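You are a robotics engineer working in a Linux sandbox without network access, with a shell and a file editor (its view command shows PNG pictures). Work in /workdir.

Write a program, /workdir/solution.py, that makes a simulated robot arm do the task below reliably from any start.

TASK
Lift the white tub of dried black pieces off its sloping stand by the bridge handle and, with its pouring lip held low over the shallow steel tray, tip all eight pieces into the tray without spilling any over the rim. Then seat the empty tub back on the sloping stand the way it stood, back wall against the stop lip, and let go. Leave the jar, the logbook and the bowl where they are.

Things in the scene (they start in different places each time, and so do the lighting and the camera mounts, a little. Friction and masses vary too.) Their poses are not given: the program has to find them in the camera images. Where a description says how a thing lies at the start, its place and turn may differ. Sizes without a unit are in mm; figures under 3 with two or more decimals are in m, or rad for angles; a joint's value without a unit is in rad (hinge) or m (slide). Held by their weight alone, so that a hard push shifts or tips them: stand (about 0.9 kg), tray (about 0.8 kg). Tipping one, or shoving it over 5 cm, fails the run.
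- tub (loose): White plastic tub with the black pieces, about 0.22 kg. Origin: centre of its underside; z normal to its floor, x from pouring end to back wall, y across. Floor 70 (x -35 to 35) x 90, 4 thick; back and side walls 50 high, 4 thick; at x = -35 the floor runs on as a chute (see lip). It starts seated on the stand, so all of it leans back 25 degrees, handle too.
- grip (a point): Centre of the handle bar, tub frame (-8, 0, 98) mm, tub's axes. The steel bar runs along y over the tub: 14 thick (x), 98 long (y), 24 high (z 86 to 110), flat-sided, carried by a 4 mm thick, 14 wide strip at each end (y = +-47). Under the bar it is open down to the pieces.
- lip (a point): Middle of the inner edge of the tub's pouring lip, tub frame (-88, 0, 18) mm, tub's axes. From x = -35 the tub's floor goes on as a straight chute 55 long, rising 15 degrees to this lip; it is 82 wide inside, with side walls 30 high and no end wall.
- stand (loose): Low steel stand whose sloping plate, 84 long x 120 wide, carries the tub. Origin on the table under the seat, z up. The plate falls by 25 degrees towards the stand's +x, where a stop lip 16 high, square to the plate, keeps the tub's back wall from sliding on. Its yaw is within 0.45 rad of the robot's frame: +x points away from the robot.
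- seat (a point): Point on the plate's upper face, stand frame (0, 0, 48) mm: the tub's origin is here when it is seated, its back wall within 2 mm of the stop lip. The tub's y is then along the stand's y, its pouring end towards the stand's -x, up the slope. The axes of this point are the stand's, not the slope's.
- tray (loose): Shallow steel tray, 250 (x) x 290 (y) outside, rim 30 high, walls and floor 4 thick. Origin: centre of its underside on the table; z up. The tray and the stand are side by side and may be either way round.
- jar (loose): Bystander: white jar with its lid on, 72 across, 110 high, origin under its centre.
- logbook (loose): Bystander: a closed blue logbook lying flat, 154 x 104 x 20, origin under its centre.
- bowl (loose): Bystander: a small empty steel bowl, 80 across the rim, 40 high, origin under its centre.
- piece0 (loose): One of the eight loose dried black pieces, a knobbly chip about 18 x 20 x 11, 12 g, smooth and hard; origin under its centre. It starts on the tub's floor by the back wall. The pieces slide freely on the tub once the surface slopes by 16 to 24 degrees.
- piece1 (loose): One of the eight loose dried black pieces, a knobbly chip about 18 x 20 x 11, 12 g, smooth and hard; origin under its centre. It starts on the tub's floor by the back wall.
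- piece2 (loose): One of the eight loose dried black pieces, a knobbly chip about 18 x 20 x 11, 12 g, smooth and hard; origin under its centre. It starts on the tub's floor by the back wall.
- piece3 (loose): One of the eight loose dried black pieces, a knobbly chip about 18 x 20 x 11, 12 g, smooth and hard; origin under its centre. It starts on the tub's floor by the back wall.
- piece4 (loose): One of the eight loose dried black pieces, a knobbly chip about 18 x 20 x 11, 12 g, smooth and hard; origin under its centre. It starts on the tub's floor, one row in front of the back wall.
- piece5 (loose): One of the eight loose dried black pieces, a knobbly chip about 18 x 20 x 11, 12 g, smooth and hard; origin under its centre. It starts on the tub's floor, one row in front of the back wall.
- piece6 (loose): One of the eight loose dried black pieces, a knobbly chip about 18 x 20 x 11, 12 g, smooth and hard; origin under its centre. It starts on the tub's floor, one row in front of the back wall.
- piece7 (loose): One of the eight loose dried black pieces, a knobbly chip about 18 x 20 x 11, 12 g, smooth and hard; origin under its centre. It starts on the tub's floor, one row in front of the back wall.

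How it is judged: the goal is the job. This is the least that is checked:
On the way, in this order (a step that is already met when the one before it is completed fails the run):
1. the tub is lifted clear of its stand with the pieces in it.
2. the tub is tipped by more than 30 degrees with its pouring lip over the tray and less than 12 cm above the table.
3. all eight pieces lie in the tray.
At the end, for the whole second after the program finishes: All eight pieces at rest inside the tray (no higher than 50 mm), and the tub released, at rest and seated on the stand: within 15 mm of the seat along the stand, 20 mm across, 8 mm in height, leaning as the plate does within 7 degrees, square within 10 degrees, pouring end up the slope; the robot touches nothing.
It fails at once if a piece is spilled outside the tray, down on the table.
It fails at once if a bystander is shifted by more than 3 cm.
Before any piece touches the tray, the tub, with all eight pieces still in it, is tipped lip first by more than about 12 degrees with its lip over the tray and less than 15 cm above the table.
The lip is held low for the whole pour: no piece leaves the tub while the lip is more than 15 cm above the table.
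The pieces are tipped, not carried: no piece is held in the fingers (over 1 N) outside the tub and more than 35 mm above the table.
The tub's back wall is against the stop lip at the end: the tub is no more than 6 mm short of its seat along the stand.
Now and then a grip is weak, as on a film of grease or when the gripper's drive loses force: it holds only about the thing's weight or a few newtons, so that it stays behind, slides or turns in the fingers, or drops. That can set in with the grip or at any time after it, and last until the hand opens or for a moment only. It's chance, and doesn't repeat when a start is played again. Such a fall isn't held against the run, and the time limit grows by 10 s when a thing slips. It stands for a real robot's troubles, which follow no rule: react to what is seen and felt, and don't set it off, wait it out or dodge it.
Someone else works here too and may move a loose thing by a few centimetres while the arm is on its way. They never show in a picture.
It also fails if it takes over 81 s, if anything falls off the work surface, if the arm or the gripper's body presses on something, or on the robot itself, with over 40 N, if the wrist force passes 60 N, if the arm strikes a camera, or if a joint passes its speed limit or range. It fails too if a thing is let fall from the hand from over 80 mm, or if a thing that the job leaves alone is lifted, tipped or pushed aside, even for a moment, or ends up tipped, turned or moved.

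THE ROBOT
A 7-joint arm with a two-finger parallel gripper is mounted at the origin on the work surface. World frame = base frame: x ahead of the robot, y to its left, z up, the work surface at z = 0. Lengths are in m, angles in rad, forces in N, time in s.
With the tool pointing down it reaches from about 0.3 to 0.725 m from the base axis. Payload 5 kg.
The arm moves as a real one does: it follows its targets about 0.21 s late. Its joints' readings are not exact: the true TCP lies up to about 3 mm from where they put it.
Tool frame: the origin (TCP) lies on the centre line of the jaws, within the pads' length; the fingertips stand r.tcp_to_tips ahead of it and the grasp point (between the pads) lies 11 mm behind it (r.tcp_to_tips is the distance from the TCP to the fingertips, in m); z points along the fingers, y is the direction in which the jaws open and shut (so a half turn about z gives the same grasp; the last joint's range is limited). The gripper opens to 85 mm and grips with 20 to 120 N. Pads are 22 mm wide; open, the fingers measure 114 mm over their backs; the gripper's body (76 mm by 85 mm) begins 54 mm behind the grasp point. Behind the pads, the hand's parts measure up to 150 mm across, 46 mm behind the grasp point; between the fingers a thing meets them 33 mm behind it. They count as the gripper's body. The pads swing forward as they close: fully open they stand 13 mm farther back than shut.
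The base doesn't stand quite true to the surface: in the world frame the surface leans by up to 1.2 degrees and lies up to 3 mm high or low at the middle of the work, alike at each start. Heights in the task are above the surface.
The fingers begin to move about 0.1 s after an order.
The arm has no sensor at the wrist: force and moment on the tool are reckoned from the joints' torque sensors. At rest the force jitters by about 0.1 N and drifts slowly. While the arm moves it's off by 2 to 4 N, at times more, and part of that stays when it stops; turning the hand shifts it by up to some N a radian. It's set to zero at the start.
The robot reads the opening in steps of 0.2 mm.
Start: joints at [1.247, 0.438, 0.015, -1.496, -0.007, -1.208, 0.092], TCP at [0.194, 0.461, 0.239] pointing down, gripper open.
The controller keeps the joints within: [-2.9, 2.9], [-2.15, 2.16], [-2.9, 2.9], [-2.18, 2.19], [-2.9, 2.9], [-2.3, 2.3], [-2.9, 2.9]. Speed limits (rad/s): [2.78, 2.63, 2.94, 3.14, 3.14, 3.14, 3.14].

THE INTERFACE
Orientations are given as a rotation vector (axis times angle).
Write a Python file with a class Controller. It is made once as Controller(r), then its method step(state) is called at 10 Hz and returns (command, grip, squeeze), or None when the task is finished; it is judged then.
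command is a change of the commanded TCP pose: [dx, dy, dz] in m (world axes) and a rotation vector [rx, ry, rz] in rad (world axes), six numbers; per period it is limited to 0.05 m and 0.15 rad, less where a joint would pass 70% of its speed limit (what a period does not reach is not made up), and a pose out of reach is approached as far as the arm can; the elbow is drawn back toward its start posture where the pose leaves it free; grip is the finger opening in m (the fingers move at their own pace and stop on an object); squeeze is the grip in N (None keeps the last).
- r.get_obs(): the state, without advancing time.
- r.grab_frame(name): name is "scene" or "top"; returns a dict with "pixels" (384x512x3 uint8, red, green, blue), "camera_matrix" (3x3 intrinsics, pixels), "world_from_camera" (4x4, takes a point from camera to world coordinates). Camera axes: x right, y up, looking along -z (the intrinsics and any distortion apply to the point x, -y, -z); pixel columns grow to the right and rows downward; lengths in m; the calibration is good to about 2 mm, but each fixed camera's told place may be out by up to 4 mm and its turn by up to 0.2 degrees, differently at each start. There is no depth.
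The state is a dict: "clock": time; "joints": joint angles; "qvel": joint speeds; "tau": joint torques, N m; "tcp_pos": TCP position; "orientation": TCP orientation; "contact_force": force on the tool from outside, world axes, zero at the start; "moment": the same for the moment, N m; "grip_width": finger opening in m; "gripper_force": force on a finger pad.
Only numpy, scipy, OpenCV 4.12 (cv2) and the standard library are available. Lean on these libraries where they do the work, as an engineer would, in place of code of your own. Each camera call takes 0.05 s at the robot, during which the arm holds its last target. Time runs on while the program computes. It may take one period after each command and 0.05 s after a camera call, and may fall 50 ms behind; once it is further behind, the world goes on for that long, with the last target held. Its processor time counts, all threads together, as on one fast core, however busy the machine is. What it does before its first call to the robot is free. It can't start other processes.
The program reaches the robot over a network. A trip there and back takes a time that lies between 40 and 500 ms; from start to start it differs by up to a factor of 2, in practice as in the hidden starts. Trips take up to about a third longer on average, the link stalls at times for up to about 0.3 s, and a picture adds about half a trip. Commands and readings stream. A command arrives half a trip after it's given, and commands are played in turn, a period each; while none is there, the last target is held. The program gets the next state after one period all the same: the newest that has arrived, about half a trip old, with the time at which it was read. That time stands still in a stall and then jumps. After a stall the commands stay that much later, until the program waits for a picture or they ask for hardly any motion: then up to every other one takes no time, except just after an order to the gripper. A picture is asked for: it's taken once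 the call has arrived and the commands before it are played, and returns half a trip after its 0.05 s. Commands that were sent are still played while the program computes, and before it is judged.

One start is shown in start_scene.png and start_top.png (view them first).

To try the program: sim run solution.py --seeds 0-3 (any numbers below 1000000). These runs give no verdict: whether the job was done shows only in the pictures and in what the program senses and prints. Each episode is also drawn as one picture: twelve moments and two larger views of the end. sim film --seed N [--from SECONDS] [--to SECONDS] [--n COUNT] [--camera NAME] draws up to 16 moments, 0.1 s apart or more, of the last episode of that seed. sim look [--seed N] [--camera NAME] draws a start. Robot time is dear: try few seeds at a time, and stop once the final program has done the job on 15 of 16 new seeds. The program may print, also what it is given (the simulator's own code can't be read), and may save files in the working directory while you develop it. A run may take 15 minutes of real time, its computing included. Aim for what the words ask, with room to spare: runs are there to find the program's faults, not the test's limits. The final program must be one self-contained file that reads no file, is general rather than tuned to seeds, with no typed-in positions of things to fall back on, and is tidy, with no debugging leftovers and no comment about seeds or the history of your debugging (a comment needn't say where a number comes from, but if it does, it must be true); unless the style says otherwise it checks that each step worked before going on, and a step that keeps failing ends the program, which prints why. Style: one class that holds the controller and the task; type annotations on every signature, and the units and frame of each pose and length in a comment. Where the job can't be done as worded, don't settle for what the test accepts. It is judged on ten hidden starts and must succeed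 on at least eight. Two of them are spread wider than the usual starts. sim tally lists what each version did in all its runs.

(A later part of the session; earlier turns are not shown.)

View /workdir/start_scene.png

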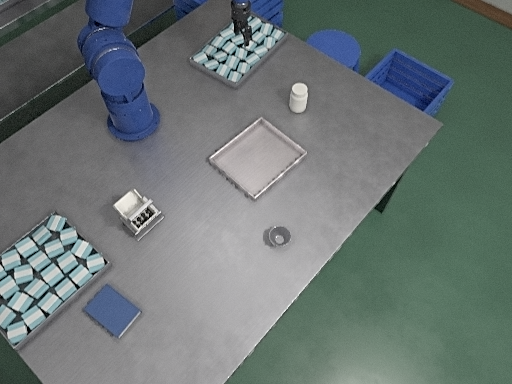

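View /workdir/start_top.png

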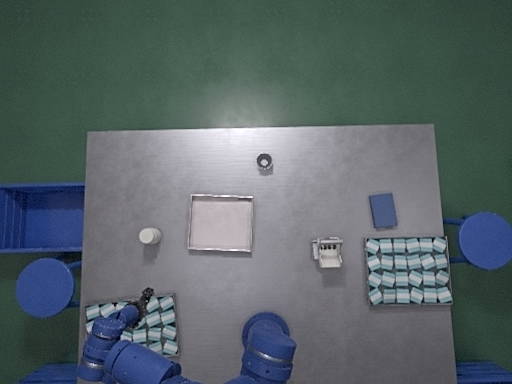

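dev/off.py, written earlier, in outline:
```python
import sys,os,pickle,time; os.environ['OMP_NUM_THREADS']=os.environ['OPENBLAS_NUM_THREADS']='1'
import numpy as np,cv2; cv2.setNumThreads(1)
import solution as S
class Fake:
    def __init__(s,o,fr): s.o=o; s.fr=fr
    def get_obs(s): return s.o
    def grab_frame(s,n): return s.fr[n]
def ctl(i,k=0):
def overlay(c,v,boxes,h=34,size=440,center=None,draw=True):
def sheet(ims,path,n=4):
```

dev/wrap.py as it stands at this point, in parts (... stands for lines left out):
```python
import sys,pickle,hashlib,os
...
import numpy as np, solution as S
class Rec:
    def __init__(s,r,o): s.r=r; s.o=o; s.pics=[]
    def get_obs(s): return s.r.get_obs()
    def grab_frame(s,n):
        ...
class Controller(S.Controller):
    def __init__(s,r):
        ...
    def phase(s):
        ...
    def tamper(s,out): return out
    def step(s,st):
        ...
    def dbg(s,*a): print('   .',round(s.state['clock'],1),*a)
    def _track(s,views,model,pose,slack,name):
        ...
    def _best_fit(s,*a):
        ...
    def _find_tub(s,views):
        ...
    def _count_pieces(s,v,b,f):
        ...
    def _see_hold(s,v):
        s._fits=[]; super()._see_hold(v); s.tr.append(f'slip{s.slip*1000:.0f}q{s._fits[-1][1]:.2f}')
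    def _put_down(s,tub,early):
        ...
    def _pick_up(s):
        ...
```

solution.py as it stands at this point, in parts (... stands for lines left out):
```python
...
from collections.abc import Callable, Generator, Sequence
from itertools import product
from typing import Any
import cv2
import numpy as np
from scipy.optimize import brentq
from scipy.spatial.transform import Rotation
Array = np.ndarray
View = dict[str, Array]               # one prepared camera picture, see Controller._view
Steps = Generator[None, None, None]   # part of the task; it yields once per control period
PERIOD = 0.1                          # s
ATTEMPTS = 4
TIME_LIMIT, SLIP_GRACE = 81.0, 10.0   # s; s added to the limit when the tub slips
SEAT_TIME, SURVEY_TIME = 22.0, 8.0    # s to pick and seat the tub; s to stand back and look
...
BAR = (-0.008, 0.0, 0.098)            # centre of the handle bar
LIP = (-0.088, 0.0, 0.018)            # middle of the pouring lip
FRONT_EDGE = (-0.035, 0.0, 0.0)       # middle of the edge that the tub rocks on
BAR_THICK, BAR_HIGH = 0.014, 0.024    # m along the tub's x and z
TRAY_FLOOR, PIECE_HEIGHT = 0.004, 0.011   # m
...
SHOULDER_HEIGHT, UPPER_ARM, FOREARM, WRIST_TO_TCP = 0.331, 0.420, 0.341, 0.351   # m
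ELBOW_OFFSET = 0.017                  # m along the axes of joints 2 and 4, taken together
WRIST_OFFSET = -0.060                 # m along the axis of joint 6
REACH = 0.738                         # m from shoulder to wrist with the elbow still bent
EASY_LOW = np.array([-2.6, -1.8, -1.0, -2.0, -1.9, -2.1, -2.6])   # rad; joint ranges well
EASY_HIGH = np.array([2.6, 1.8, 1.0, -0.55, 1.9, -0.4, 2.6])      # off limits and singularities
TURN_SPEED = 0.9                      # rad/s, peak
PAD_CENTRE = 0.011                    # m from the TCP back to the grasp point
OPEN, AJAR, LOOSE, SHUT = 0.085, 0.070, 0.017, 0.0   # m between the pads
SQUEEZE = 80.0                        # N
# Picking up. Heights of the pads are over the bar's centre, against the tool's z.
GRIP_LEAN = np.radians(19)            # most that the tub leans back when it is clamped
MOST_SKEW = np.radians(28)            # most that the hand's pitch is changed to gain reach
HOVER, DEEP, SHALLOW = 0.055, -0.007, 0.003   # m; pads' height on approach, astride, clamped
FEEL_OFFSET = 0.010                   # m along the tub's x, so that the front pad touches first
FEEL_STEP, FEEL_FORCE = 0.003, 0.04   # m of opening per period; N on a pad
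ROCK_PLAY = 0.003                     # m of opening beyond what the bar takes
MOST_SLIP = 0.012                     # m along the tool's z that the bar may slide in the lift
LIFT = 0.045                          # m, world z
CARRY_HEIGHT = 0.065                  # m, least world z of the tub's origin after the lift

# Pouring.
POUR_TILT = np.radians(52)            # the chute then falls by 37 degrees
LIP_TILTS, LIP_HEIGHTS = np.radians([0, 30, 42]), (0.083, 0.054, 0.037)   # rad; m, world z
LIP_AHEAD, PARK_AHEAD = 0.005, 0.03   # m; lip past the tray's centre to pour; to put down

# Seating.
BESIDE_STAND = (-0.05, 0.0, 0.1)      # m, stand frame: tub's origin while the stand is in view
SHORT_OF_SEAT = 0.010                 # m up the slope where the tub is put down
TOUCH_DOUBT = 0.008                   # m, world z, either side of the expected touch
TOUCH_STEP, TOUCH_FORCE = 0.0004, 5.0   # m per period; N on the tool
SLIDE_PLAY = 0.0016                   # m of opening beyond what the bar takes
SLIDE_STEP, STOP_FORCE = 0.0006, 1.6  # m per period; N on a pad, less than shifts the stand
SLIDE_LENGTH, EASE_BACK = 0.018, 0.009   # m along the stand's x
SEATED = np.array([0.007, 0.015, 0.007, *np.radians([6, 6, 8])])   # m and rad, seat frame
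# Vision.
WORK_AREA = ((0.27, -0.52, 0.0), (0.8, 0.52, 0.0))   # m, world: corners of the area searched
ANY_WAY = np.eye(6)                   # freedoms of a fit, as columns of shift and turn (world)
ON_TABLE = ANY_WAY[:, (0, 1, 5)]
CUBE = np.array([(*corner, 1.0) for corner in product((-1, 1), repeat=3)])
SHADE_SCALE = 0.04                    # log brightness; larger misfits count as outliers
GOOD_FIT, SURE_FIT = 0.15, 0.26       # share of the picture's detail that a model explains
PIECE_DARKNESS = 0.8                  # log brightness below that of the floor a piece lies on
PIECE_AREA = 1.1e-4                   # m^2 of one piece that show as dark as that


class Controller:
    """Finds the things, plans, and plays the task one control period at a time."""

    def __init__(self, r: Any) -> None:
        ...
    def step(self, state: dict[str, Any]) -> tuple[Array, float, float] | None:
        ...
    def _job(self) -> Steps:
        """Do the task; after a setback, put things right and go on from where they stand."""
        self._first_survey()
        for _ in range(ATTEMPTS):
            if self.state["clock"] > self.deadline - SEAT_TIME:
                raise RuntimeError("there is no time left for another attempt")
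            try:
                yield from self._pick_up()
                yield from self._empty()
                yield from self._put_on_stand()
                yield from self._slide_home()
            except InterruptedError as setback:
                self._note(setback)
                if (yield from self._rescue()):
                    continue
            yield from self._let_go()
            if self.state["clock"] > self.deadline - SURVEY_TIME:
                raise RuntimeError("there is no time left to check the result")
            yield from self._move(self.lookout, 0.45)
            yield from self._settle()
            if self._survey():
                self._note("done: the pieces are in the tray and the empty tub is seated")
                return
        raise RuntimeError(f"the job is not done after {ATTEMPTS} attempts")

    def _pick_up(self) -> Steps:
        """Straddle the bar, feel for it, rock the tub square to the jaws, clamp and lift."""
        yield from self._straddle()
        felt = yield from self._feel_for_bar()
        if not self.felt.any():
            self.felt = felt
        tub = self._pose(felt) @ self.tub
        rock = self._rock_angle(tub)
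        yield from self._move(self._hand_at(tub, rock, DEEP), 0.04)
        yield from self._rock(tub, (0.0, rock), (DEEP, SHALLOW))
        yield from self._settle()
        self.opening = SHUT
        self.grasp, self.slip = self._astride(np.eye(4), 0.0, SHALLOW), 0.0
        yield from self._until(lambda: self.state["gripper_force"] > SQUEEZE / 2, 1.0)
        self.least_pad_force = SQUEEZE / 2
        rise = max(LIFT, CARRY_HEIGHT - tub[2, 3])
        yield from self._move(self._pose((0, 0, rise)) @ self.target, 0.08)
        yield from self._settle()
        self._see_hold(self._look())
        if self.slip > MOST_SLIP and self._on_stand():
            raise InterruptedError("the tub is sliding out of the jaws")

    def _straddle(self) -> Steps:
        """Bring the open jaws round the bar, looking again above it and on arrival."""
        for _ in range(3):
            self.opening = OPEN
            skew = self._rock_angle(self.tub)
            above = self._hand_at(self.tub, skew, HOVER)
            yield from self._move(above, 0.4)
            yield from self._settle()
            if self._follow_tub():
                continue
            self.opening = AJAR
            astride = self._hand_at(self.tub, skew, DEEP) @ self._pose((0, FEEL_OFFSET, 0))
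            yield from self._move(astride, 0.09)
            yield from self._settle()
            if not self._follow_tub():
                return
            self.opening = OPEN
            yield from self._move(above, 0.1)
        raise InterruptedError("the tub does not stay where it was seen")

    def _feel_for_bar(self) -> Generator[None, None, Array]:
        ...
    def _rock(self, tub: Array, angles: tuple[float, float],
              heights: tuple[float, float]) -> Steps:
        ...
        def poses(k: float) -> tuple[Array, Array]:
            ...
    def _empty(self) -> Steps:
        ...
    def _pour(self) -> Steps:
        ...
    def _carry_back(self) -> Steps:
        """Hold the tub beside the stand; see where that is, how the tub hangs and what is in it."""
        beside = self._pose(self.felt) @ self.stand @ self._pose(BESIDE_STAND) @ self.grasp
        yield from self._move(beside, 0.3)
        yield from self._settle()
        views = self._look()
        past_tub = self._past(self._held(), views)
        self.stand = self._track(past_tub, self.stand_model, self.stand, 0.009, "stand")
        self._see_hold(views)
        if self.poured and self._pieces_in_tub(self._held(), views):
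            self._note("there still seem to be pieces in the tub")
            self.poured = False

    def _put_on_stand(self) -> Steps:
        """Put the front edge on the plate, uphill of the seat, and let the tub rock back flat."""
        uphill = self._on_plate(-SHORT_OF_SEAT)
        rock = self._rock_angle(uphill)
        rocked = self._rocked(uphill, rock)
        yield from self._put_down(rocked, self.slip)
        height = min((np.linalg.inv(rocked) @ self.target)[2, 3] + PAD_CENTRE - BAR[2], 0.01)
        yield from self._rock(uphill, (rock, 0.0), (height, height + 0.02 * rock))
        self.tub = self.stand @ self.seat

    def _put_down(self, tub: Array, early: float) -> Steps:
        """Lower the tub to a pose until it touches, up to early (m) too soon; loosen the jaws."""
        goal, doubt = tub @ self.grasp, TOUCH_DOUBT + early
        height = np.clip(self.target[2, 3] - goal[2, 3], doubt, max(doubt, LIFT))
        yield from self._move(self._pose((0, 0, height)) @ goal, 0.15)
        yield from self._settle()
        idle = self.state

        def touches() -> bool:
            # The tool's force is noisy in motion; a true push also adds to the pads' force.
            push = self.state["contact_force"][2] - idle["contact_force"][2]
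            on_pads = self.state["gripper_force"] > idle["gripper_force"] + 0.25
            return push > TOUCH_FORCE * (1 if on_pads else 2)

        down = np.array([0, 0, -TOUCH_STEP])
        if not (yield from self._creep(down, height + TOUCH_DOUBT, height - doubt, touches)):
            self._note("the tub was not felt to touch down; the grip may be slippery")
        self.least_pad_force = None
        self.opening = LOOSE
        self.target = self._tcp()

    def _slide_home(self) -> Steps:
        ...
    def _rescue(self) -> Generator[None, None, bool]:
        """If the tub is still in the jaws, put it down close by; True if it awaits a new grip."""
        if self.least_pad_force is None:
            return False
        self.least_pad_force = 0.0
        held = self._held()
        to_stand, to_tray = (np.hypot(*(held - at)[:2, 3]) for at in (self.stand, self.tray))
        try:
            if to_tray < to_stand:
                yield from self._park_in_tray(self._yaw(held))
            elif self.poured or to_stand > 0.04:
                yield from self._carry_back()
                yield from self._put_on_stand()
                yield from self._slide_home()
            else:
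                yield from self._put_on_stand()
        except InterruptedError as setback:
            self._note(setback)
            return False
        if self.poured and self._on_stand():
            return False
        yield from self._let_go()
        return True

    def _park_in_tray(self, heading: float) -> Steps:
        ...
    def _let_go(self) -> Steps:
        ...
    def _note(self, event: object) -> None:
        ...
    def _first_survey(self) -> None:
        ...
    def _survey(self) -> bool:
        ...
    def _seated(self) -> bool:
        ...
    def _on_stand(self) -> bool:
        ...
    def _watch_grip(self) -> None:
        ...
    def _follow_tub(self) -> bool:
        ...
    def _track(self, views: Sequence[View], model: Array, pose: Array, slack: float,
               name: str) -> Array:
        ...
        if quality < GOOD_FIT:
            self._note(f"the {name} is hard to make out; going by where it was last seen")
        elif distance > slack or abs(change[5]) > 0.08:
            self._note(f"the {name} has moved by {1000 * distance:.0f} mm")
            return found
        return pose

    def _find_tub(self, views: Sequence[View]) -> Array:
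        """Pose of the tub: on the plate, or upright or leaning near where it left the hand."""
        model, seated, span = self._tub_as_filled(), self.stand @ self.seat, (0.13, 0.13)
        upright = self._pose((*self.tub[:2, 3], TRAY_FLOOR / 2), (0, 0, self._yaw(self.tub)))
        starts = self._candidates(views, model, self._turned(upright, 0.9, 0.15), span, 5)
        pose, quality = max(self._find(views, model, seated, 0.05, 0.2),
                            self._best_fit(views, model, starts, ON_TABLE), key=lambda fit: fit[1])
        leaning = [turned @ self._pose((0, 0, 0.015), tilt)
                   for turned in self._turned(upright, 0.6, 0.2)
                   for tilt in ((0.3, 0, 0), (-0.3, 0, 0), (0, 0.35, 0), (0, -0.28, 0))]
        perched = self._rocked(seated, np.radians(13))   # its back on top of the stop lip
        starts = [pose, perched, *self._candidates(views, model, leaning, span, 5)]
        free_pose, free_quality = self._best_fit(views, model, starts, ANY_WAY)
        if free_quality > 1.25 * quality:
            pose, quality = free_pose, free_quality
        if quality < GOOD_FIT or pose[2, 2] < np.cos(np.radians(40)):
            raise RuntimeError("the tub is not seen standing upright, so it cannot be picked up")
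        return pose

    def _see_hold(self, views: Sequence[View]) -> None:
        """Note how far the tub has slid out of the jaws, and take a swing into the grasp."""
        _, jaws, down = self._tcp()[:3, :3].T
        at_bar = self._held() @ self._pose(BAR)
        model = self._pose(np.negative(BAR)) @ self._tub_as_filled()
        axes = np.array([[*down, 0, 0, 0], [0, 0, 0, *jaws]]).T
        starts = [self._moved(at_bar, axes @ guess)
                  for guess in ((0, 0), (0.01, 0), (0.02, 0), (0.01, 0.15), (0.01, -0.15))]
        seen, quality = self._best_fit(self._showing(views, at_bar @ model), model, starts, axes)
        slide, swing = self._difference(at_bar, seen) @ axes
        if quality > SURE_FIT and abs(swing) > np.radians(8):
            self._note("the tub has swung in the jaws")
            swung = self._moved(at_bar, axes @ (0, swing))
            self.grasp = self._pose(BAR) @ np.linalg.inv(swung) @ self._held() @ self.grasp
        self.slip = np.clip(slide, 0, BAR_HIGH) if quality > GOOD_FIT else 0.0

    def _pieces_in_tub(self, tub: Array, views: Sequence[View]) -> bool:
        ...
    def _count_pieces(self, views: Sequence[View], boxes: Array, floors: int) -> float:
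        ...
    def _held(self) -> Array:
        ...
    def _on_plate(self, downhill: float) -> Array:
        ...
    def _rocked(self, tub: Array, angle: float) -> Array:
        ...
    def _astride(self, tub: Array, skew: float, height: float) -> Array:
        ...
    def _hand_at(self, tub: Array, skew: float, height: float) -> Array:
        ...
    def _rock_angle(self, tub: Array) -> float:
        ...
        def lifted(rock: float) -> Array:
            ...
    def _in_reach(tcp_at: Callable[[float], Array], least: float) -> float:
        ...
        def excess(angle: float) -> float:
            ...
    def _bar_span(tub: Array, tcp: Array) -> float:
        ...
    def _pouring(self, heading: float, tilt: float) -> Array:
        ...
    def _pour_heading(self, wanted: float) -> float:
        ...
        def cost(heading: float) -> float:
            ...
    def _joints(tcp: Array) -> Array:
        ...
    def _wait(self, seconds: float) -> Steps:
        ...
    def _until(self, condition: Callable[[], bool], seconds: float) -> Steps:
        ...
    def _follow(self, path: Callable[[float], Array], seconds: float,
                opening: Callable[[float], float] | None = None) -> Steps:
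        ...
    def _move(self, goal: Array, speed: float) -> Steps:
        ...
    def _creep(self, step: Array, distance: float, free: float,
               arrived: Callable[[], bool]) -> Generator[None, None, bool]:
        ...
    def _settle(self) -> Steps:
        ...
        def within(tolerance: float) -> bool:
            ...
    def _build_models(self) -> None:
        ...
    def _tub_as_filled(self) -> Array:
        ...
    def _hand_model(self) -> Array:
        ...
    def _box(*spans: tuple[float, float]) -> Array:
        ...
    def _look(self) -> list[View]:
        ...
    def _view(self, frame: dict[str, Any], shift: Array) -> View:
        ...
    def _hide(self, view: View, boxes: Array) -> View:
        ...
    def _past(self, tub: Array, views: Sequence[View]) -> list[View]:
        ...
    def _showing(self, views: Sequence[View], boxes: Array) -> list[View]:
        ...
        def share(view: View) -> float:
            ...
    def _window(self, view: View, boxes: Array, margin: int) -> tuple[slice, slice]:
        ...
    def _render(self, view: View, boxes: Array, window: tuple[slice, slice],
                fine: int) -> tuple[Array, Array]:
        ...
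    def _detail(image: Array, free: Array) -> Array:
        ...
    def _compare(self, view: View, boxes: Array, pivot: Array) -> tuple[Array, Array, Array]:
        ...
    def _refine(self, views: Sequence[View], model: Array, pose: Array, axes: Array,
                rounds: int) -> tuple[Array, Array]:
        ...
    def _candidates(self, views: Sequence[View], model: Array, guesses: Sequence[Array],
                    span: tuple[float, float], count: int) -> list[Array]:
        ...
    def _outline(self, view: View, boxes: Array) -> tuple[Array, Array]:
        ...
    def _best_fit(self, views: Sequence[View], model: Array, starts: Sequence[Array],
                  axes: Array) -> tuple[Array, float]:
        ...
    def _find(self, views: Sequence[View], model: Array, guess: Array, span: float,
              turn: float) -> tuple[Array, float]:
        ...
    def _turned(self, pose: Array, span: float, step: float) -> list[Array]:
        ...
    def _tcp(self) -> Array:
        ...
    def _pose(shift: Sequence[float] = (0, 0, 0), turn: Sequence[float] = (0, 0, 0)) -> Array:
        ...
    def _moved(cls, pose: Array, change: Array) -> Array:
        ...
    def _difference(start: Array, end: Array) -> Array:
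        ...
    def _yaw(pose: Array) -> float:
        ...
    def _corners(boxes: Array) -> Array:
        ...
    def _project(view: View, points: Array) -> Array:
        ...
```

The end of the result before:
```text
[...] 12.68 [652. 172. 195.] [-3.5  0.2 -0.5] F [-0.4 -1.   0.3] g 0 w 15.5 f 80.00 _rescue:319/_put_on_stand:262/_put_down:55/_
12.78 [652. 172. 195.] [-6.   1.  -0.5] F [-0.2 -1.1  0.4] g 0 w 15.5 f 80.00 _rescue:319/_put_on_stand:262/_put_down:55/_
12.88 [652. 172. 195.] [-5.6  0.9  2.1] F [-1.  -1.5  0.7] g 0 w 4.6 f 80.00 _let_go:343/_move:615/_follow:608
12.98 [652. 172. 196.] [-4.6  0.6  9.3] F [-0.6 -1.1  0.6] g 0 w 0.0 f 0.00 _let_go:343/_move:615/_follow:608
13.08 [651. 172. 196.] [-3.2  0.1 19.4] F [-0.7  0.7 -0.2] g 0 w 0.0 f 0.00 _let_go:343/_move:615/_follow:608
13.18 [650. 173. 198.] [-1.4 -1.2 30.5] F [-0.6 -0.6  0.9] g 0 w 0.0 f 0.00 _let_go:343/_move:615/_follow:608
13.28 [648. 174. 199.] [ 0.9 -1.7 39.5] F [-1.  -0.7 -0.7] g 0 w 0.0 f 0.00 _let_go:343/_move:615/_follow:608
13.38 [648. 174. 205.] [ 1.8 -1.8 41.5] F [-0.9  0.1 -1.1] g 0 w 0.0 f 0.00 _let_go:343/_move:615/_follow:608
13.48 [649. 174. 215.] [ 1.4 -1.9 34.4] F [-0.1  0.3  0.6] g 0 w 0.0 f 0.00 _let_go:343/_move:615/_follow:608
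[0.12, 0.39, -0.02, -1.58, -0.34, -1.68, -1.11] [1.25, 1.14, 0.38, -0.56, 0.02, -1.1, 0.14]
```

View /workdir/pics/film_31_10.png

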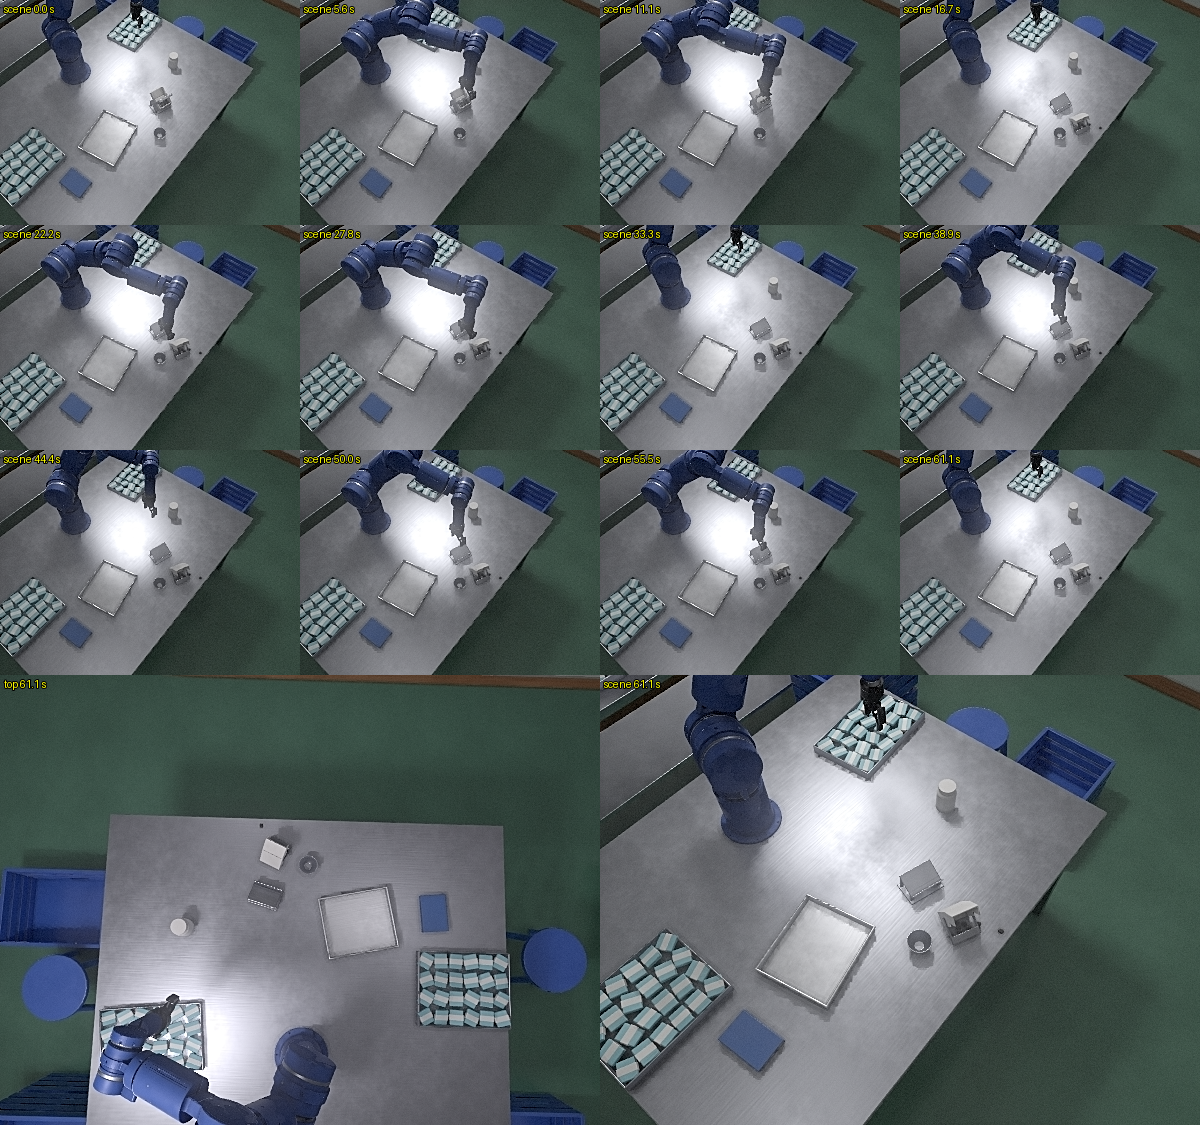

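```bash
cd /workdir && cat > dev/t14.py <<'E'
from off import *
for n in ['d086_0','be92_0','b284_0','7c2b_0','b20f_0','0512_0','655e_0','a661_4','a861_0','0a53_0']:
    for ph,c in looks(n):
        if ph!='_survey': continue
        v=c._look(); m=c._tub_as_filled()
        p,q=c._find(v,m,c.stand@c.seat,0.05,0.2)
        s,qs=c._find(v,c.stand_model,c.stand,0.02,0.1)
        ex=lambda b: sum(c._compare(x,b,p[:3,3])[0] for x in v)
        e1=ex(np.concatenate([p@m,c.stand@c.stand_model])); e0=ex(s@c.stand_model); e2=ex(p@m)
        print(n,round(c.state['clock']),'tub q',round(q,2),'stand q',round(qs,2),e1.round(),e0.round(),e2.round(),round(e1[0]/e0[0],2),round(e2[0]/e0[0],2))
E
cd dev && python t14.py
```

```text
d086_0 42 tub q 0.32 stand q 0.18 [ 544. 1691.] [ 249. 1333.] [ 457. 1407.] 2.18 1.83
be92_0 42 tub q 0.5 stand q 0.17 [1706. 3511.] [ 445. 2592.] [1350. 2655.] 3.83 3.03
b284_0 43 tub q 0.56 stand q 0.18 [1362. 2477.] [ 322. 1788.] [1149. 2042.] 4.23 3.57
7c2b_0 42 tub q 0.3 stand q 0.11 [1024. 3030.] [ 261. 2415.] [ 726. 2421.] 3.92 2.78
b20f_0 43 tub q 0.23 stand q 0.09 [ 657. 3000.] [ 223. 2381.] [ 564. 2450.] 2.95 2.53
0512_0 43 tub q 0.4 stand q 0.14 [1138. 3061.] [ 355. 2437.] [1082. 2686.] 3.2 3.04
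655e_0 43 tub q 0.5 stand q 0.09 [1223. 2675.] [ 179. 2036.] [1160. 2276.] 6.84 6.49
a661_4 16 tub q 0.15 stand q 0.37 [ 419. 1937.] [ 605. 1615.] [ 179. 1189.] 0.69 0.3
a661_4 33 tub q 0.14 stand q 0.37 [ 378. 1722.] [ 605. 1618.] [ 184. 1293.] 0.62 0.3
a661_4 46 tub q 0.14 stand q 0.37 [ 355. 1705.] [ 601. 1606.] [ 185. 1292.] 0.59 0.31
a661_4 58 tub q 0.14 stand q 0.37 [ 349. 1707.] [ 606. 1614.] [ 183. 1282.] 0.58 0.3
a861_0 17 tub q 0.15 stand q 0.42 [ 298. 1789.] [ 707. 1660.] [ 215. 1386.] 0.42 0.3
a861_0 57 tub q 0.38 stand q 0.13 [1157. 2692.] [ 259. 1968.] [ 818. 2107.] 4.48 3.16
0a53_0 28 tub q 0.22 stand q 0.29 [ 391. 1560.] [ 426. 1424.] [219. 948.] 0.92 0.51
```

View /workdir/pics/film_31_11.png

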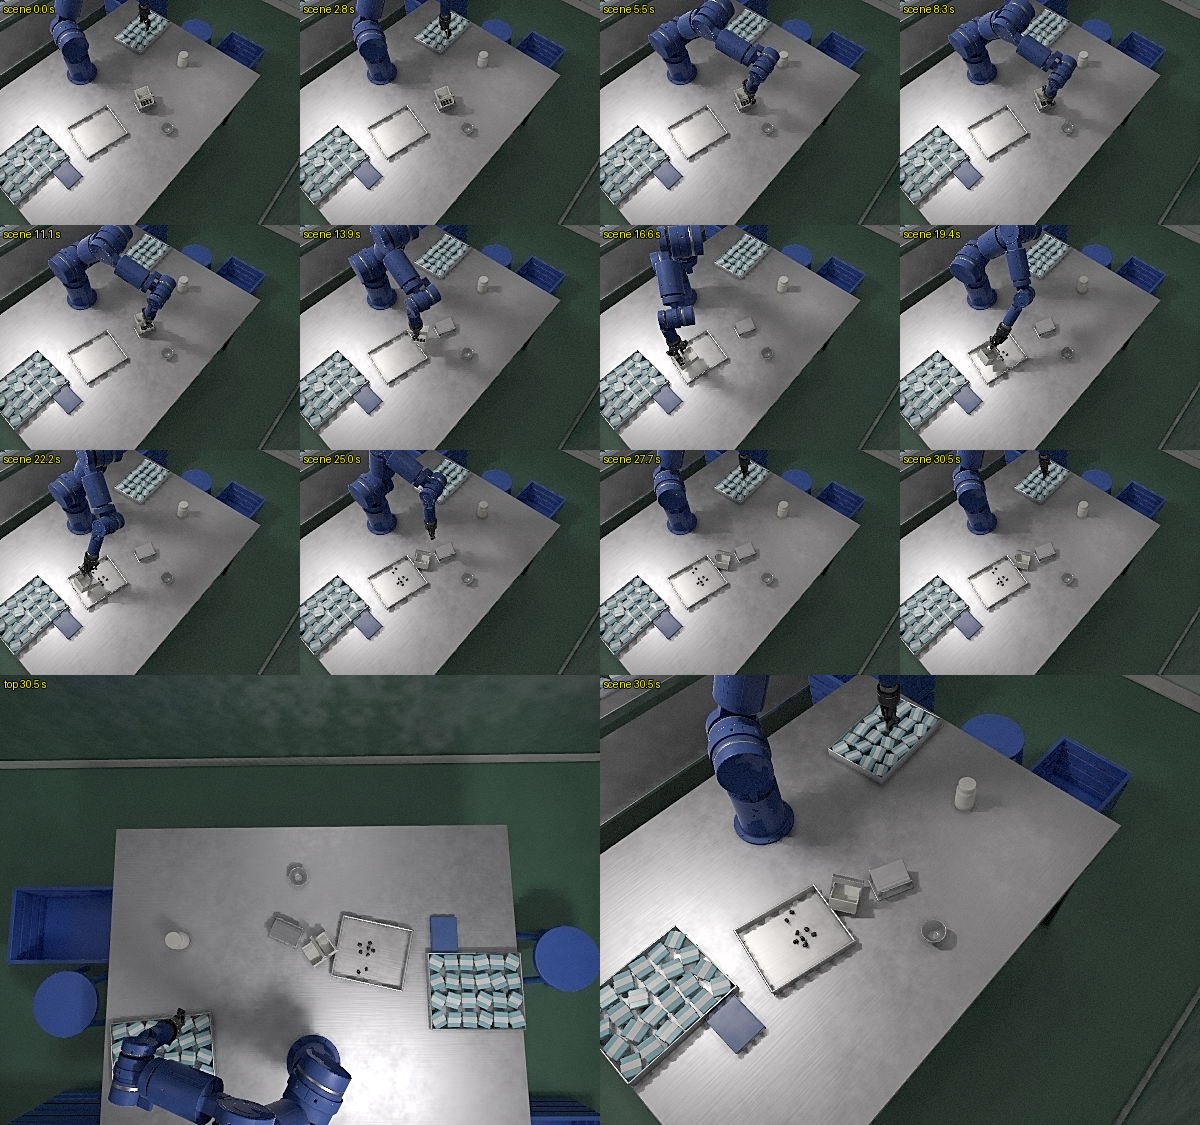

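```bash
cd /workdir && python - <<'E'
s=open('solution.py').read()
def rep(a,b):
    global s
    assert s.count(a)==1,(s.count(a),a)
    s=s.replace(a,b)
i=s.index("    def _find_tub("); j=s.index("    def _see_hold(")
s=s[:i]+'''    def _find_tub(self, views: Sequence[View]) -> Array:
        """Pose of the tub: on the plate, or else upright or leaning near where it left the hand."""
        model, seated, span = self._tub_as_filled(), self.stand @ self.seat, (0.14, 0.14)
        stand, bare_quality = self._find(views, self.stand_model, self.stand, 0.04, 0.1)
        pose, quality = self._find(views, model, seated, 0.05, 0.2)
        if quality > bare_quality:
            leaning = [self._rocked(pose, np.radians(13))]   # its back on top of the stop lip
        else:
            self.stand = stand if bare_quality > SURE_FIT else self.stand
            others = np.concatenate([stand @ self.stand_model, self.tray @ self.tray_model[1:]])
            views = [self._hide(view, others) for view in views]
            upright = self._pose((*self.tub[:2, 3], TRAY_FLOOR / 2), (0, 0, self._yaw(self.tub)))
            starts = self._candidates(views, model, self._turned(upright, 1.2, 0.15), span, 6)
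            pose, quality = self._best_fit(views, model, starts, ON_TABLE)
            tilted = [turned @ self._pose((0, 0, 0.015), tilt)
                      for turned in self._turned(upright, 0.8, 0.2)
                      for tilt in ((0.3, 0, 0), (-0.3, 0, 0), (0, 0.35, 0), (0, -0.28, 0))]
            leaning = self._candidates(views, model, tilted, span, 6)
        free_pose, free_quality = self._best_fit(views, model, [pose, *leaning], ANY_WAY)
        if free_quality > 1.25 * quality:
            pose, quality = free_pose, free_quality
        if quality < GOOD_FIT or pose[2, 2] < np.cos(np.radians(40)):
            raise RuntimeError("the tub is not seen standing upright, so it cannot be picked up")
        return pose

'''+s[j:]
open('solution.py','w').write(s)
E
cat > dev/t15.py <<'E'
from off import *
class C(S.Controller):
    def _best_fit(s,*a):
        o=super()._best_fit(*a); s.fits.append(o); return o
ims=[]
for n in sys.argv[1:]:
    for ph,c in looks(n)[1:]:
        if ph!='_survey': continue
        c.__class__=C; c.fits=[]; v=c._look(); t=time.time(); last=c.tub
        try: p=c._find_tub(v); r='ok'
        except RuntimeError as e: p=c.fits[-1][0]; r='FAIL'
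        print(n,r,[round(float(q),2) for _,q in c.fits],(p[:3,3]*1000).round(),'yaw',round(yaw(p),2),'tilt',round(np.degrees(np.arccos(min(1,p[2,2])))),'last',(last[:3,3]*1000).round(),round(yaw(last),2),round(time.time()-t,1))
        ims+=[overlay(c,x,p@c.tub_model,h=40,size=320) for x in v]
        if n=='a661_4': break
sheet(ims,'/workdir/pics/t15.png',4)
E
cd dev && python t15.py a661_4 a861_0 0a53_0 b20f_0 d086_0
```

View /workdir/pics/t15.png

```text
a661_4 ok [0.37, 0.15, 0.19, 0.32] [711. 145.  41.] yaw -0.49 tilt 20 last [654. 172. 104.] -0.32 1.1
a861_0 ok [0.42, 0.15, 0.35, 0.37] [515.  96.   2.] yaw -0.48 tilt 0 last [486. -14.  80.] -1.1 0.8
a861_0 ok [0.13, 0.38, 0.39] [525. 260.  48.] yaw -0.46 tilt 25 last [525. 259.  48.] -0.45 0.3
0a53_0 ok [0.29, 0.22, 0.13, 0.24] [458. -61.  18.] yaw -0.94 tilt 17 last [459.  30.  92.] -0.69 0.8
b20f_0 ok [0.1, 0.23, 0.23] [595. 269.  48.] yaw -0.34 tilt 25 last [590. 272.  48.] -0.34 0.4
d086_0 ok [0.18, 0.32, 0.29] [594. 304.  48.] yaw -0.09 tilt 25 last [596. 301.  48.] -0.12 0.3
```

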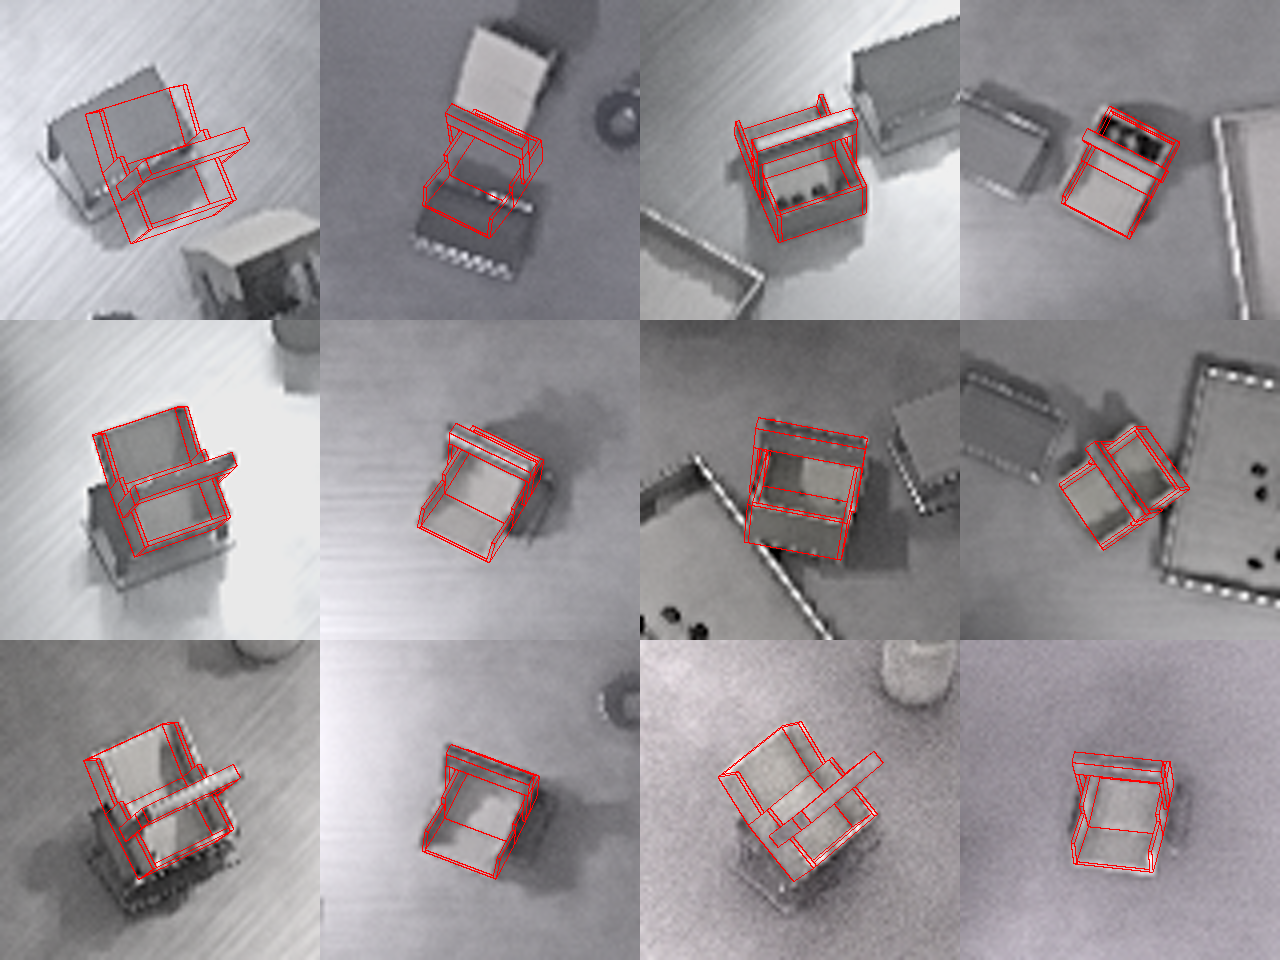

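```bash
cd /workdir && cat >> dev/t15.py <<'E'
E
python - <<'E'
import re
t=open('/workdir/dev/t15.py').read()
t=t.replace("o=super()._best_fit(*a); s.fits.append(o); return o","o=super()._best_fit(*a); s.fits.append(o); s.det=sum(s._compare(v,o[0]@a[1],o[0][:3,3])[0] for v in a[0]); return o").replace("round(time.time()-t,1))","round(time.time()-t,1),c.det.round())").replace("        if n=='a661_4': break\n","")
open('/workdir/dev/t15.py','w').write(t)
E
cd dev && python t15.py a661_4 a861_0 0a53_0 b20f_0 d086_0
```

```text
a661_4 ok [0.37, 0.15, 0.19, 0.32] [711. 145.  41.] yaw -0.49 tilt 20 last [654. 172. 104.] -0.32 1.2 [147. 430.]
a661_4 ok [0.37, 0.14, 0.12, 0.24] [837. 122.  13.] yaw -0.44 tilt 4 last [675. 128.  21.] -0.14 1.1 [ 522. 2143.]
a661_4 ok [0.37, 0.14, 0.22, 0.27] [704. 113.   2.] yaw -0.31 tilt 0 last [630. 160.   2.] -0.31 1.1 [105. 371.]
a661_4 ok [0.37, 0.14, 0.22, 0.33] [696. 145.  10.] yaw -0.34 tilt 14 last [619. 164.   2.] -0.3 1.1 [103. 278.]
a861_0 ok [0.42, 0.15, 0.35, 0.37] [515.  96.   2.] yaw -0.48 tilt 0 last [486. -14.  80.] -1.1 0.8 [ 924. 2521.]
a861_0 ok [0.13, 0.38, 0.39] [525. 260.  48.] yaw -0.46 tilt 25 last [525. 259.  48.] -0.45 0.3 [ 829. 2094.]
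0a53_0 ok [0.29, 0.22, 0.13, 0.24] [458. -61.  18.] yaw -0.94 tilt 17 last [459.  30.  92.] -0.69 0.9 [ 505. 2143.]
b20f_0 ok [0.1, 0.23, 0.23] [595. 269.  48.] yaw -0.34 tilt 25 last [590. 272.  48.] -0.34 0.3 [ 569. 2461.]
d086_0 ok [0.18, 0.32, 0.29] [594. 304.  48.] yaw -0.09 tilt 25 last [596. 301.  48.] -0.12 0.3 [ 408. 1377.]
```

```bash
cd /workdir && python - <<'E'
s=open('solution.py').read()
def rep(a,b):
    global s
    assert s.count(a)==1,(s.count(a),a)
    s=s.replace(a,b)
rep('''        if quality < GOOD_FIT or pose[2, 2] < np.cos(np.radians(40)):
''','''        detail = sum(self._compare(view, pose @ model, pose[:3, 3])[0][0] for view in views)
        if quality < GOOD_FIT or detail < TUB_DETAIL or pose[2, 2] < np.cos(np.radians(40)):
''')
rep('''PIECE_DARKNESS = ''','''TUB_DETAIL = 250                      # least detail (see _compare) that the tub shows in both views
PIECE_DARKNESS = ''')
rep('''MOST_SLIP = 0.012                     # m along the tool's z that the bar may slide in the lift
''','''TRIAL_LIFT, MOST_SLIP = 0.015, 0.006  # m, world z; m that the bar may slide in the jaws meanwhile
''')
i=s.index("    def _pick_up("); j=s.index("    def _straddle(")
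s=s[:i]+'''    def _clamp(self) -> Steps:
        """Straddle the bar, feel for it, rock the tub square to the jaws and close them."""
        yield from self._straddle()
        felt = yield from self._feel_for_bar()
        if not self.felt.any():
            self.felt = felt
        tub = self._pose(felt) @ self.tub
        self.tub = self._pose(-self.felt) @ tub
        rock = self._rock_angle(tub)
        yield from self._move(self._hand_at(tub, rock, DEEP), 0.04)
        yield from self._rock(tub, (0.0, rock), (DEEP, SHALLOW))
        yield from self._settle()
        self.opening = SHUT
        self.grasp, self.slip = self._astride(np.eye(4), 0.0, SHALLOW), 0.0
        yield from self._until(lambda: self.state["gripper_force"] > SQUEEZE / 2, 1.0)
        self.least_pad_force = SQUEEZE / 2

    def _lift(self) -> Steps:
        """Lift the tub, at first so little that the bar stays between the pads should it slip."""
        clamped, before = self.target, self._see_hold(self._look())
        yield from self._move(self._pose((0, 0, TRIAL_LIFT)) @ clamped, 0.05)
        yield from self._settle()
        self.slip = self._see_hold(self._look()) - before
        if self.slip > MOST_SLIP:
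            raise InterruptedError("the tub slides in the jaws")
        rise = max(LIFT, CARRY_HEIGHT - self.tub[2, 3])
        yield from self._move(self._pose((0, 0, rise)) @ clamped, 0.08)
        yield from self._settle()

'''+s[j:]
rep('''                yield from self._pick_up()
''','''                yield from self._clamp()
                yield from self._lift()
''')
rep('''        self._see_hold(views)
        if self.poured''','''        self.slip = max(self._see_hold(views), 0.0)
        if self.poured''')
rep('''    def _see_hold(self, views: Sequence[View]) -> None:
        """Note how far the tub has slid out of the jaws, and take a swing into the grasp."""
''','''    def _see_hold(self, views: Sequence[View]) -> float:
        """How far (m) the bar seems to have slid along the tool's z; a swing updates the grasp."""
''')
rep("        self.slip = np.clip(slide, 0, BAR_HIGH) if quality > GOOD_FIT else 0.0\n","        return min(slide, BAR_HIGH) if quality > GOOD_FIT else 0.0\n")
i=s.index("    def _put_on_stand("); j=s.index("    def _put_down(")
s=s[:i]+'''    def _seat(self) -> Steps:
        """Put the tub on the plate uphill of its seat, well clear of the stop lip, and slide it."""
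        yield from self._lay(self._on_plate(-SHORT_OF_SEAT))
        self.tub = self.stand @ self.seat
        yield from self._slide_home()

    def _lay(self, tub: Array) -> Steps:
        """Put the tub's front edge down and let it rock back to the pose given."""
        rock = self._rock_angle(tub)
        rocked = self._rocked(tub, rock)
        yield from self._put_down(rocked, self.slip)
        height = min((np.linalg.inv(rocked) @ self.target)[2, 3] + PAD_CENTRE - BAR[2], 0.01)
        yield from self._rock(tub, (rock, 0.0), (height, height + 0.02 * rock))

'''+s[j:]
rep('''                yield from self._put_on_stand()
                yield from self._slide_home()
            except''','''                yield from self._seat()
            except''')
rep("np.clip(self.target[2, 3] - goal[2, 3], doubt, max(doubt, LIFT))","np.clip(self.target[2, 3] - goal[2, 3], TOUCH_DOUBT, LIFT)")
i=s.index("        to_stand, to_tray = ("); j=s.index("        except InterruptedError as setback:\n            self._note(setback)\n            return False")
s=s[:i]+'''        to_start, to_stand, to_tray = (np.hypot(*(held - at)[:2, 3])
                                       for at in (self.tub, self.stand, self.tray))
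        try:
            if to_start < CLOSE_BY and not (self.poured and self._on_stand()):
                yield from self._lay(self._pose(self.felt) @ self.tub)
            elif to_tray < to_stand:
                yield from self._park_in_tray(self._yaw(held))
            else:
                if to_stand > CLOSE_BY:
                    yield from self._carry_back()
                yield from self._seat()
'''+s[j:]
rep('''SHORT_OF_SEAT = ''','''CLOSE_BY = 0.035                      # m, level: a tub this near a place is put straight down on it
SHORT_OF_SEAT = ''')
open('solution.py','w').write(s)
w=open('dev/wrap.py').read()
w=w.replace('''s._fits=[]; super()._see_hold(v); s.tr.append(f'slip{s.slip*1000:.0f}q{s._fits[-1][1]:.2f}')''','''s._fits=[]; o=super()._see_hold(v); s.tr.append(f'slip{o*1000:.1f}q{s._fits[-1][1]:.2f}'); return o''').replace('_pick_up','_clamp')
open('dev/wrap.py','w').write(w)
E
sed -n 112,345p solution.py
```

```text
    def step(self, state: dict[str, Any]) -> tuple[Array, float, float] | None:
        """Return the TCP change (m and rad, world axes), the opening (m) and the squeeze (N)."""
        self.state = state
        try:
            next(self.job)
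        except StopIteration:
            return None
        except (RuntimeError, InterruptedError) as reason:
            print(f"Giving up: {reason}.")
            return None
        change = self._difference(self.sent, self.target)
        self.sent = self.target
        return change, self.opening, SQUEEZE

    # ------------------------------------------------------------------ the task

    def _job(self) -> Steps:
        """Do the task; after a setback, put things right and go on from where they stand."""
        self._first_survey()
        for _ in range(ATTEMPTS):
            if self.state["clock"] > self.deadline - SEAT_TIME:
                raise RuntimeError("there is no time left for another attempt")
            try:
                yield from self._clamp()
                yield from self._lift()
                yield from self._empty()
                yield from self._seat()
            except InterruptedError as setback:
                self._note(setback)
                if (yield from self._rescue()):
                    continue
            yield from self._let_go()
            if self.state["clock"] > self.deadline - SURVEY_TIME:
                raise RuntimeError("there is no time left to check the result")
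            yield from self._move(self.lookout, 0.45)
            yield from self._settle()
            if self._survey():
                self._note("done: the pieces are in the tray and the empty tub is seated")
                return
        raise RuntimeError(f"the job is not done after {ATTEMPTS} attempts")

    def _clamp(self) -> Steps:
        """Straddle the bar, feel for it, rock the tub square to the jaws and close them."""
        yield from self._straddle()
        felt = yield from self._feel_for_bar()
        if not self.felt.any():
            self.felt = felt
        tub = self._pose(felt) @ self.tub
        self.tub = self._pose(-self.felt) @ tub
        rock = self._rock_angle(tub)
        yield from self._move(self._hand_at(tub, rock, DEEP), 0.04)
        yield from self._rock(tub, (0.0, rock), (DEEP, SHALLOW))
        yield from self._settle()
        self.opening = SHUT
        self.grasp, self.slip = self._astride(np.eye(4), 0.0, SHALLOW), 0.0
        yield from self._until(lambda: self.state["gripper_force"] > SQUEEZE / 2, 1.0)
        self.least_pad_force = SQUEEZE / 2

    def _lift(self) -> Steps:
        """Lift the tub, at first so little that the bar stays between the pads should it slip."""
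        clamped, before = self.target, self._see_hold(self._look())
        yield from self._move(self._pose((0, 0, TRIAL_LIFT)) @ clamped, 0.05)
        yield from self._settle()
        self.slip = self._see_hold(self._look()) - before
        if self.slip > MOST_SLIP:
            raise InterruptedError("the tub slides in the jaws")
        rise = max(LIFT, CARRY_HEIGHT - self.tub[2, 3])
        yield from self._move(self._pose((0, 0, rise)) @ clamped, 0.08)
        yield from self._settle()

    def _straddle(self) -> Steps:
        """Bring the open jaws round the bar, looking again above it and on arrival."""
        for _ in range(3):
            self.opening = OPEN
            skew = self._rock_angle(self.tub)
            above = self._hand_at(self.tub, skew, HOVER)
            yield from self._move(above, 0.4)
            yield from self._settle()
            if self._follow_tub():
                continue
            self.opening = AJAR
            astride = self._hand_at(self.tub, skew, DEEP) @ self._pose((0, FEEL_OFFSET, 0))
            yield from self._move(astride, 0.09)
            yield from self._settle()
            if not self._follow_tub():
                return
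            self.opening = OPEN
            yield from self._move(above, 0.1)
        raise InterruptedError("the tub does not stay where it was seen")

    def _feel_for_bar(self) -> Generator[None, None, Array]:
        """Close until the front pad touches; return the bar's place less the seen (m, world)."""
        while self.state["gripper_force"] < FEEL_FORCE:
            if self.state["grip_width"] < LOOSE + 0.001:
                raise InterruptedError("the bar was not felt between the jaws")
            self.opening = max(self.opening - FEEL_STEP, LOOSE)
            yield from self._wait(PERIOD)
        tcp = self._tcp()
        span = self._bar_span(self.tub, tcp)
        self.opening = max(self.opening, span + 2 * ROCK_PLAY)
        middle = (tcp[:, 3] - self.tub @ [*BAR, 1]) @ tcp[:, 1]
        return (middle - (self.state["grip_width"] + FEEL_STEP / 2 - span) / 2) * tcp[:3, 1]

    def _rock(self, tub: Array, angles: tuple[float, float],
              heights: tuple[float, float]) -> Steps:
        """Rock a resting tub (its pose when flat) between two angles (rad) with the back pad.

        Meanwhile the pads go from one height (m) over the bar to another. They must slide up
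        the bar: sliding down, they wedge the tub against the plate and drag the stand along.
        """
        def poses(k: float) -> tuple[Array, Array]:
            angle, height = (np.interp(k, (0, 1), ends) for ends in (angles, heights))
            rocked = self._rocked(tub, angle)
            return rocked, self._hand_at(rocked, max(angles) - angle, height)

        yield from self._follow(lambda k: poses(k)[1], 0.8 + 2.5 * max(angles),
                                lambda k: self._bar_span(*poses(k)) + ROCK_PLAY)

    def _empty(self) -> Steps:
        """Pour, twice if pieces stay in the tub, and bring the tub back beside its stand."""
        for _ in range(2):
            if not self.poured:
                yield from self._pour()
            yield from self._carry_back()
            if self.poured:
                return

    def _pour(self) -> Steps:
        """Carry the tub over the tray, tip it about its lip and bring it level again."""
        heading = self._pour_heading(self._yaw(self._held()))
        yield from self._move(self._pouring(heading, 0.0), 0.3)
        yield from self._settle()
        views = self._past(self._held(), self._look())
        self.tray = self._track(views, self.tray_model, self.tray, 0.012, "tray")
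        heading = self._pour_heading(heading)
        yield from self._move(self._pouring(heading, 0.0), 0.1)
        yield from self._follow(lambda k: self._pouring(heading, k * POUR_TILT), 3.8)
        yield from self._wait(0.8)
        self.poured = True
        yield from self._follow(lambda k: self._pouring(heading, (1 - k) * POUR_TILT), 2.0)

    def _carry_back(self) -> Steps:
        """Hold the tub beside the stand; see where that is, how the tub hangs and what is in it."""
        beside = self._pose(self.felt) @ self.stand @ self._pose(BESIDE_STAND) @ self.grasp
        yield from self._move(beside, 0.3)
        yield from self._settle()
        views = self._look()
        past_tub = self._past(self._held(), views)
        self.stand = self._track(past_tub, self.stand_model, self.stand, 0.009, "stand")
        self.slip = max(self._see_hold(views), 0.0)
        if self.poured and self._pieces_in_tub(self._held(), views):
            self._note("there still seem to be pieces in the tub")
            self.poured = False

    def _seat(self) -> Steps:
        """Put the tub on the plate uphill of its seat, well clear of the stop lip, and slide it."""
        yield from self._lay(self._on_plate(-SHORT_OF_SEAT))
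        self.tub = self.stand @ self.seat
        yield from self._slide_home()

    def _lay(self, tub: Array) -> Steps:
        """Put the tub's front edge down and let it rock back to the pose given."""
        rock = self._rock_angle(tub)
        rocked = self._rocked(tub, rock)
        yield from self._put_down(rocked, self.slip)
        height = min((np.linalg.inv(rocked) @ self.target)[2, 3] + PAD_CENTRE - BAR[2], 0.01)
        yield from self._rock(tub, (rock, 0.0), (height, height + 0.02 * rock))

    def _put_down(self, tub: Array, early: float) -> Steps:
        """Lower the tub to a pose until it touches, up to early (m) too soon; loosen the jaws."""
        goal, doubt = tub @ self.grasp, TOUCH_DOUBT + early
        height = np.clip(self.target[2, 3] - goal[2, 3], TOUCH_DOUBT, LIFT)
        yield from self._move(self._pose((0, 0, height)) @ goal, 0.15)
        yield from self._settle()
        idle = self.state

        def touches() -> bool:
            # The tool's force is noisy in motion; a true push also adds to the pads' force.
            push = self.state["contact_force"][2] - idle["contact_force"][2]
            on_pads = self.state["gripper_force"] > idle["gripper_force"] + 0.25
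            return push > TOUCH_FORCE * (1 if on_pads else 2)

        down = np.array([0, 0, -TOUCH_STEP])
        if not (yield from self._creep(down, height + TOUCH_DOUBT, height - doubt, touches)):
            self._note("the tub was not felt to touch down; the grip may be slippery")
        self.least_pad_force = None
        self.opening = LOOSE
        self.target = self._tcp()

    def _slide_home(self) -> Steps:
        """Slide the tub to the stop lip, in jaws that are too close for it to tip over."""
        seated = self._on_plate(0.0)
        start = self._hand_at(seated, self._rock_angle(seated), 0.0)
        span = self._bar_span(seated, start)
        yield from self._follow(lambda _: start, 0.8, lambda _: span + 2 * SHORT_OF_SEAT)
        yield from self._settle()
        yield from self._follow(lambda _: start, 0.6, lambda _: span + SLIDE_PLAY)
        outward = self.stand[:3, 0]   # level, so that the pads slide up the bar
        if not (yield from self._creep(SLIDE_STEP * outward, SLIDE_LENGTH, 0.0,
                                       lambda: self.state["gripper_force"] > STOP_FORCE)):
            self._note("the stop lip was not felt")
        end = self._pose(EASE_BACK * (np.array([0, 0, 0.5]) - outward)) @ self._tcp()
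        yield from self._follow(lambda _: end, 0.7, lambda _: span + 0.008)
        yield from self._follow(lambda _: end, 0.6, lambda _: 0.05)

    def _rescue(self) -> Generator[None, None, bool]:
        """If the tub is still in the jaws, put it down close by; True if it awaits a new grip."""
        if self.least_pad_force is None:
            return False
        self.least_pad_force = 0.0
        held = self._held()
        to_start, to_stand, to_tray = (np.hypot(*(held - at)[:2, 3])
                                       for at in (self.tub, self.stand, self.tray))
        try:
            if to_start < CLOSE_BY and not (self.poured and self._on_stand()):
                yield from self._lay(self._pose(self.felt) @ self.tub)
            elif to_tray < to_stand:
                yield from self._park_in_tray(self._yaw(held))
            else:
                if to_stand > CLOSE_BY:
                    yield from self._carry_back()
                yield from self._seat()
        except InterruptedError as setback:
            self._note(setback)
            return False
        if self.poured and self._on_stand():
            return False
        yield from self._let_go()
        return True

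    def _park_in_tray(self, heading: float) -> Steps:
        """Stand the tub in the tray with its x at the yaw given (rad); pieces may lie under it."""
        yield from self._move(self._pouring(heading, 0.0), 0.2)
        tub = (self._pose(self.tray[:3, 3], (0, 0, heading))
```

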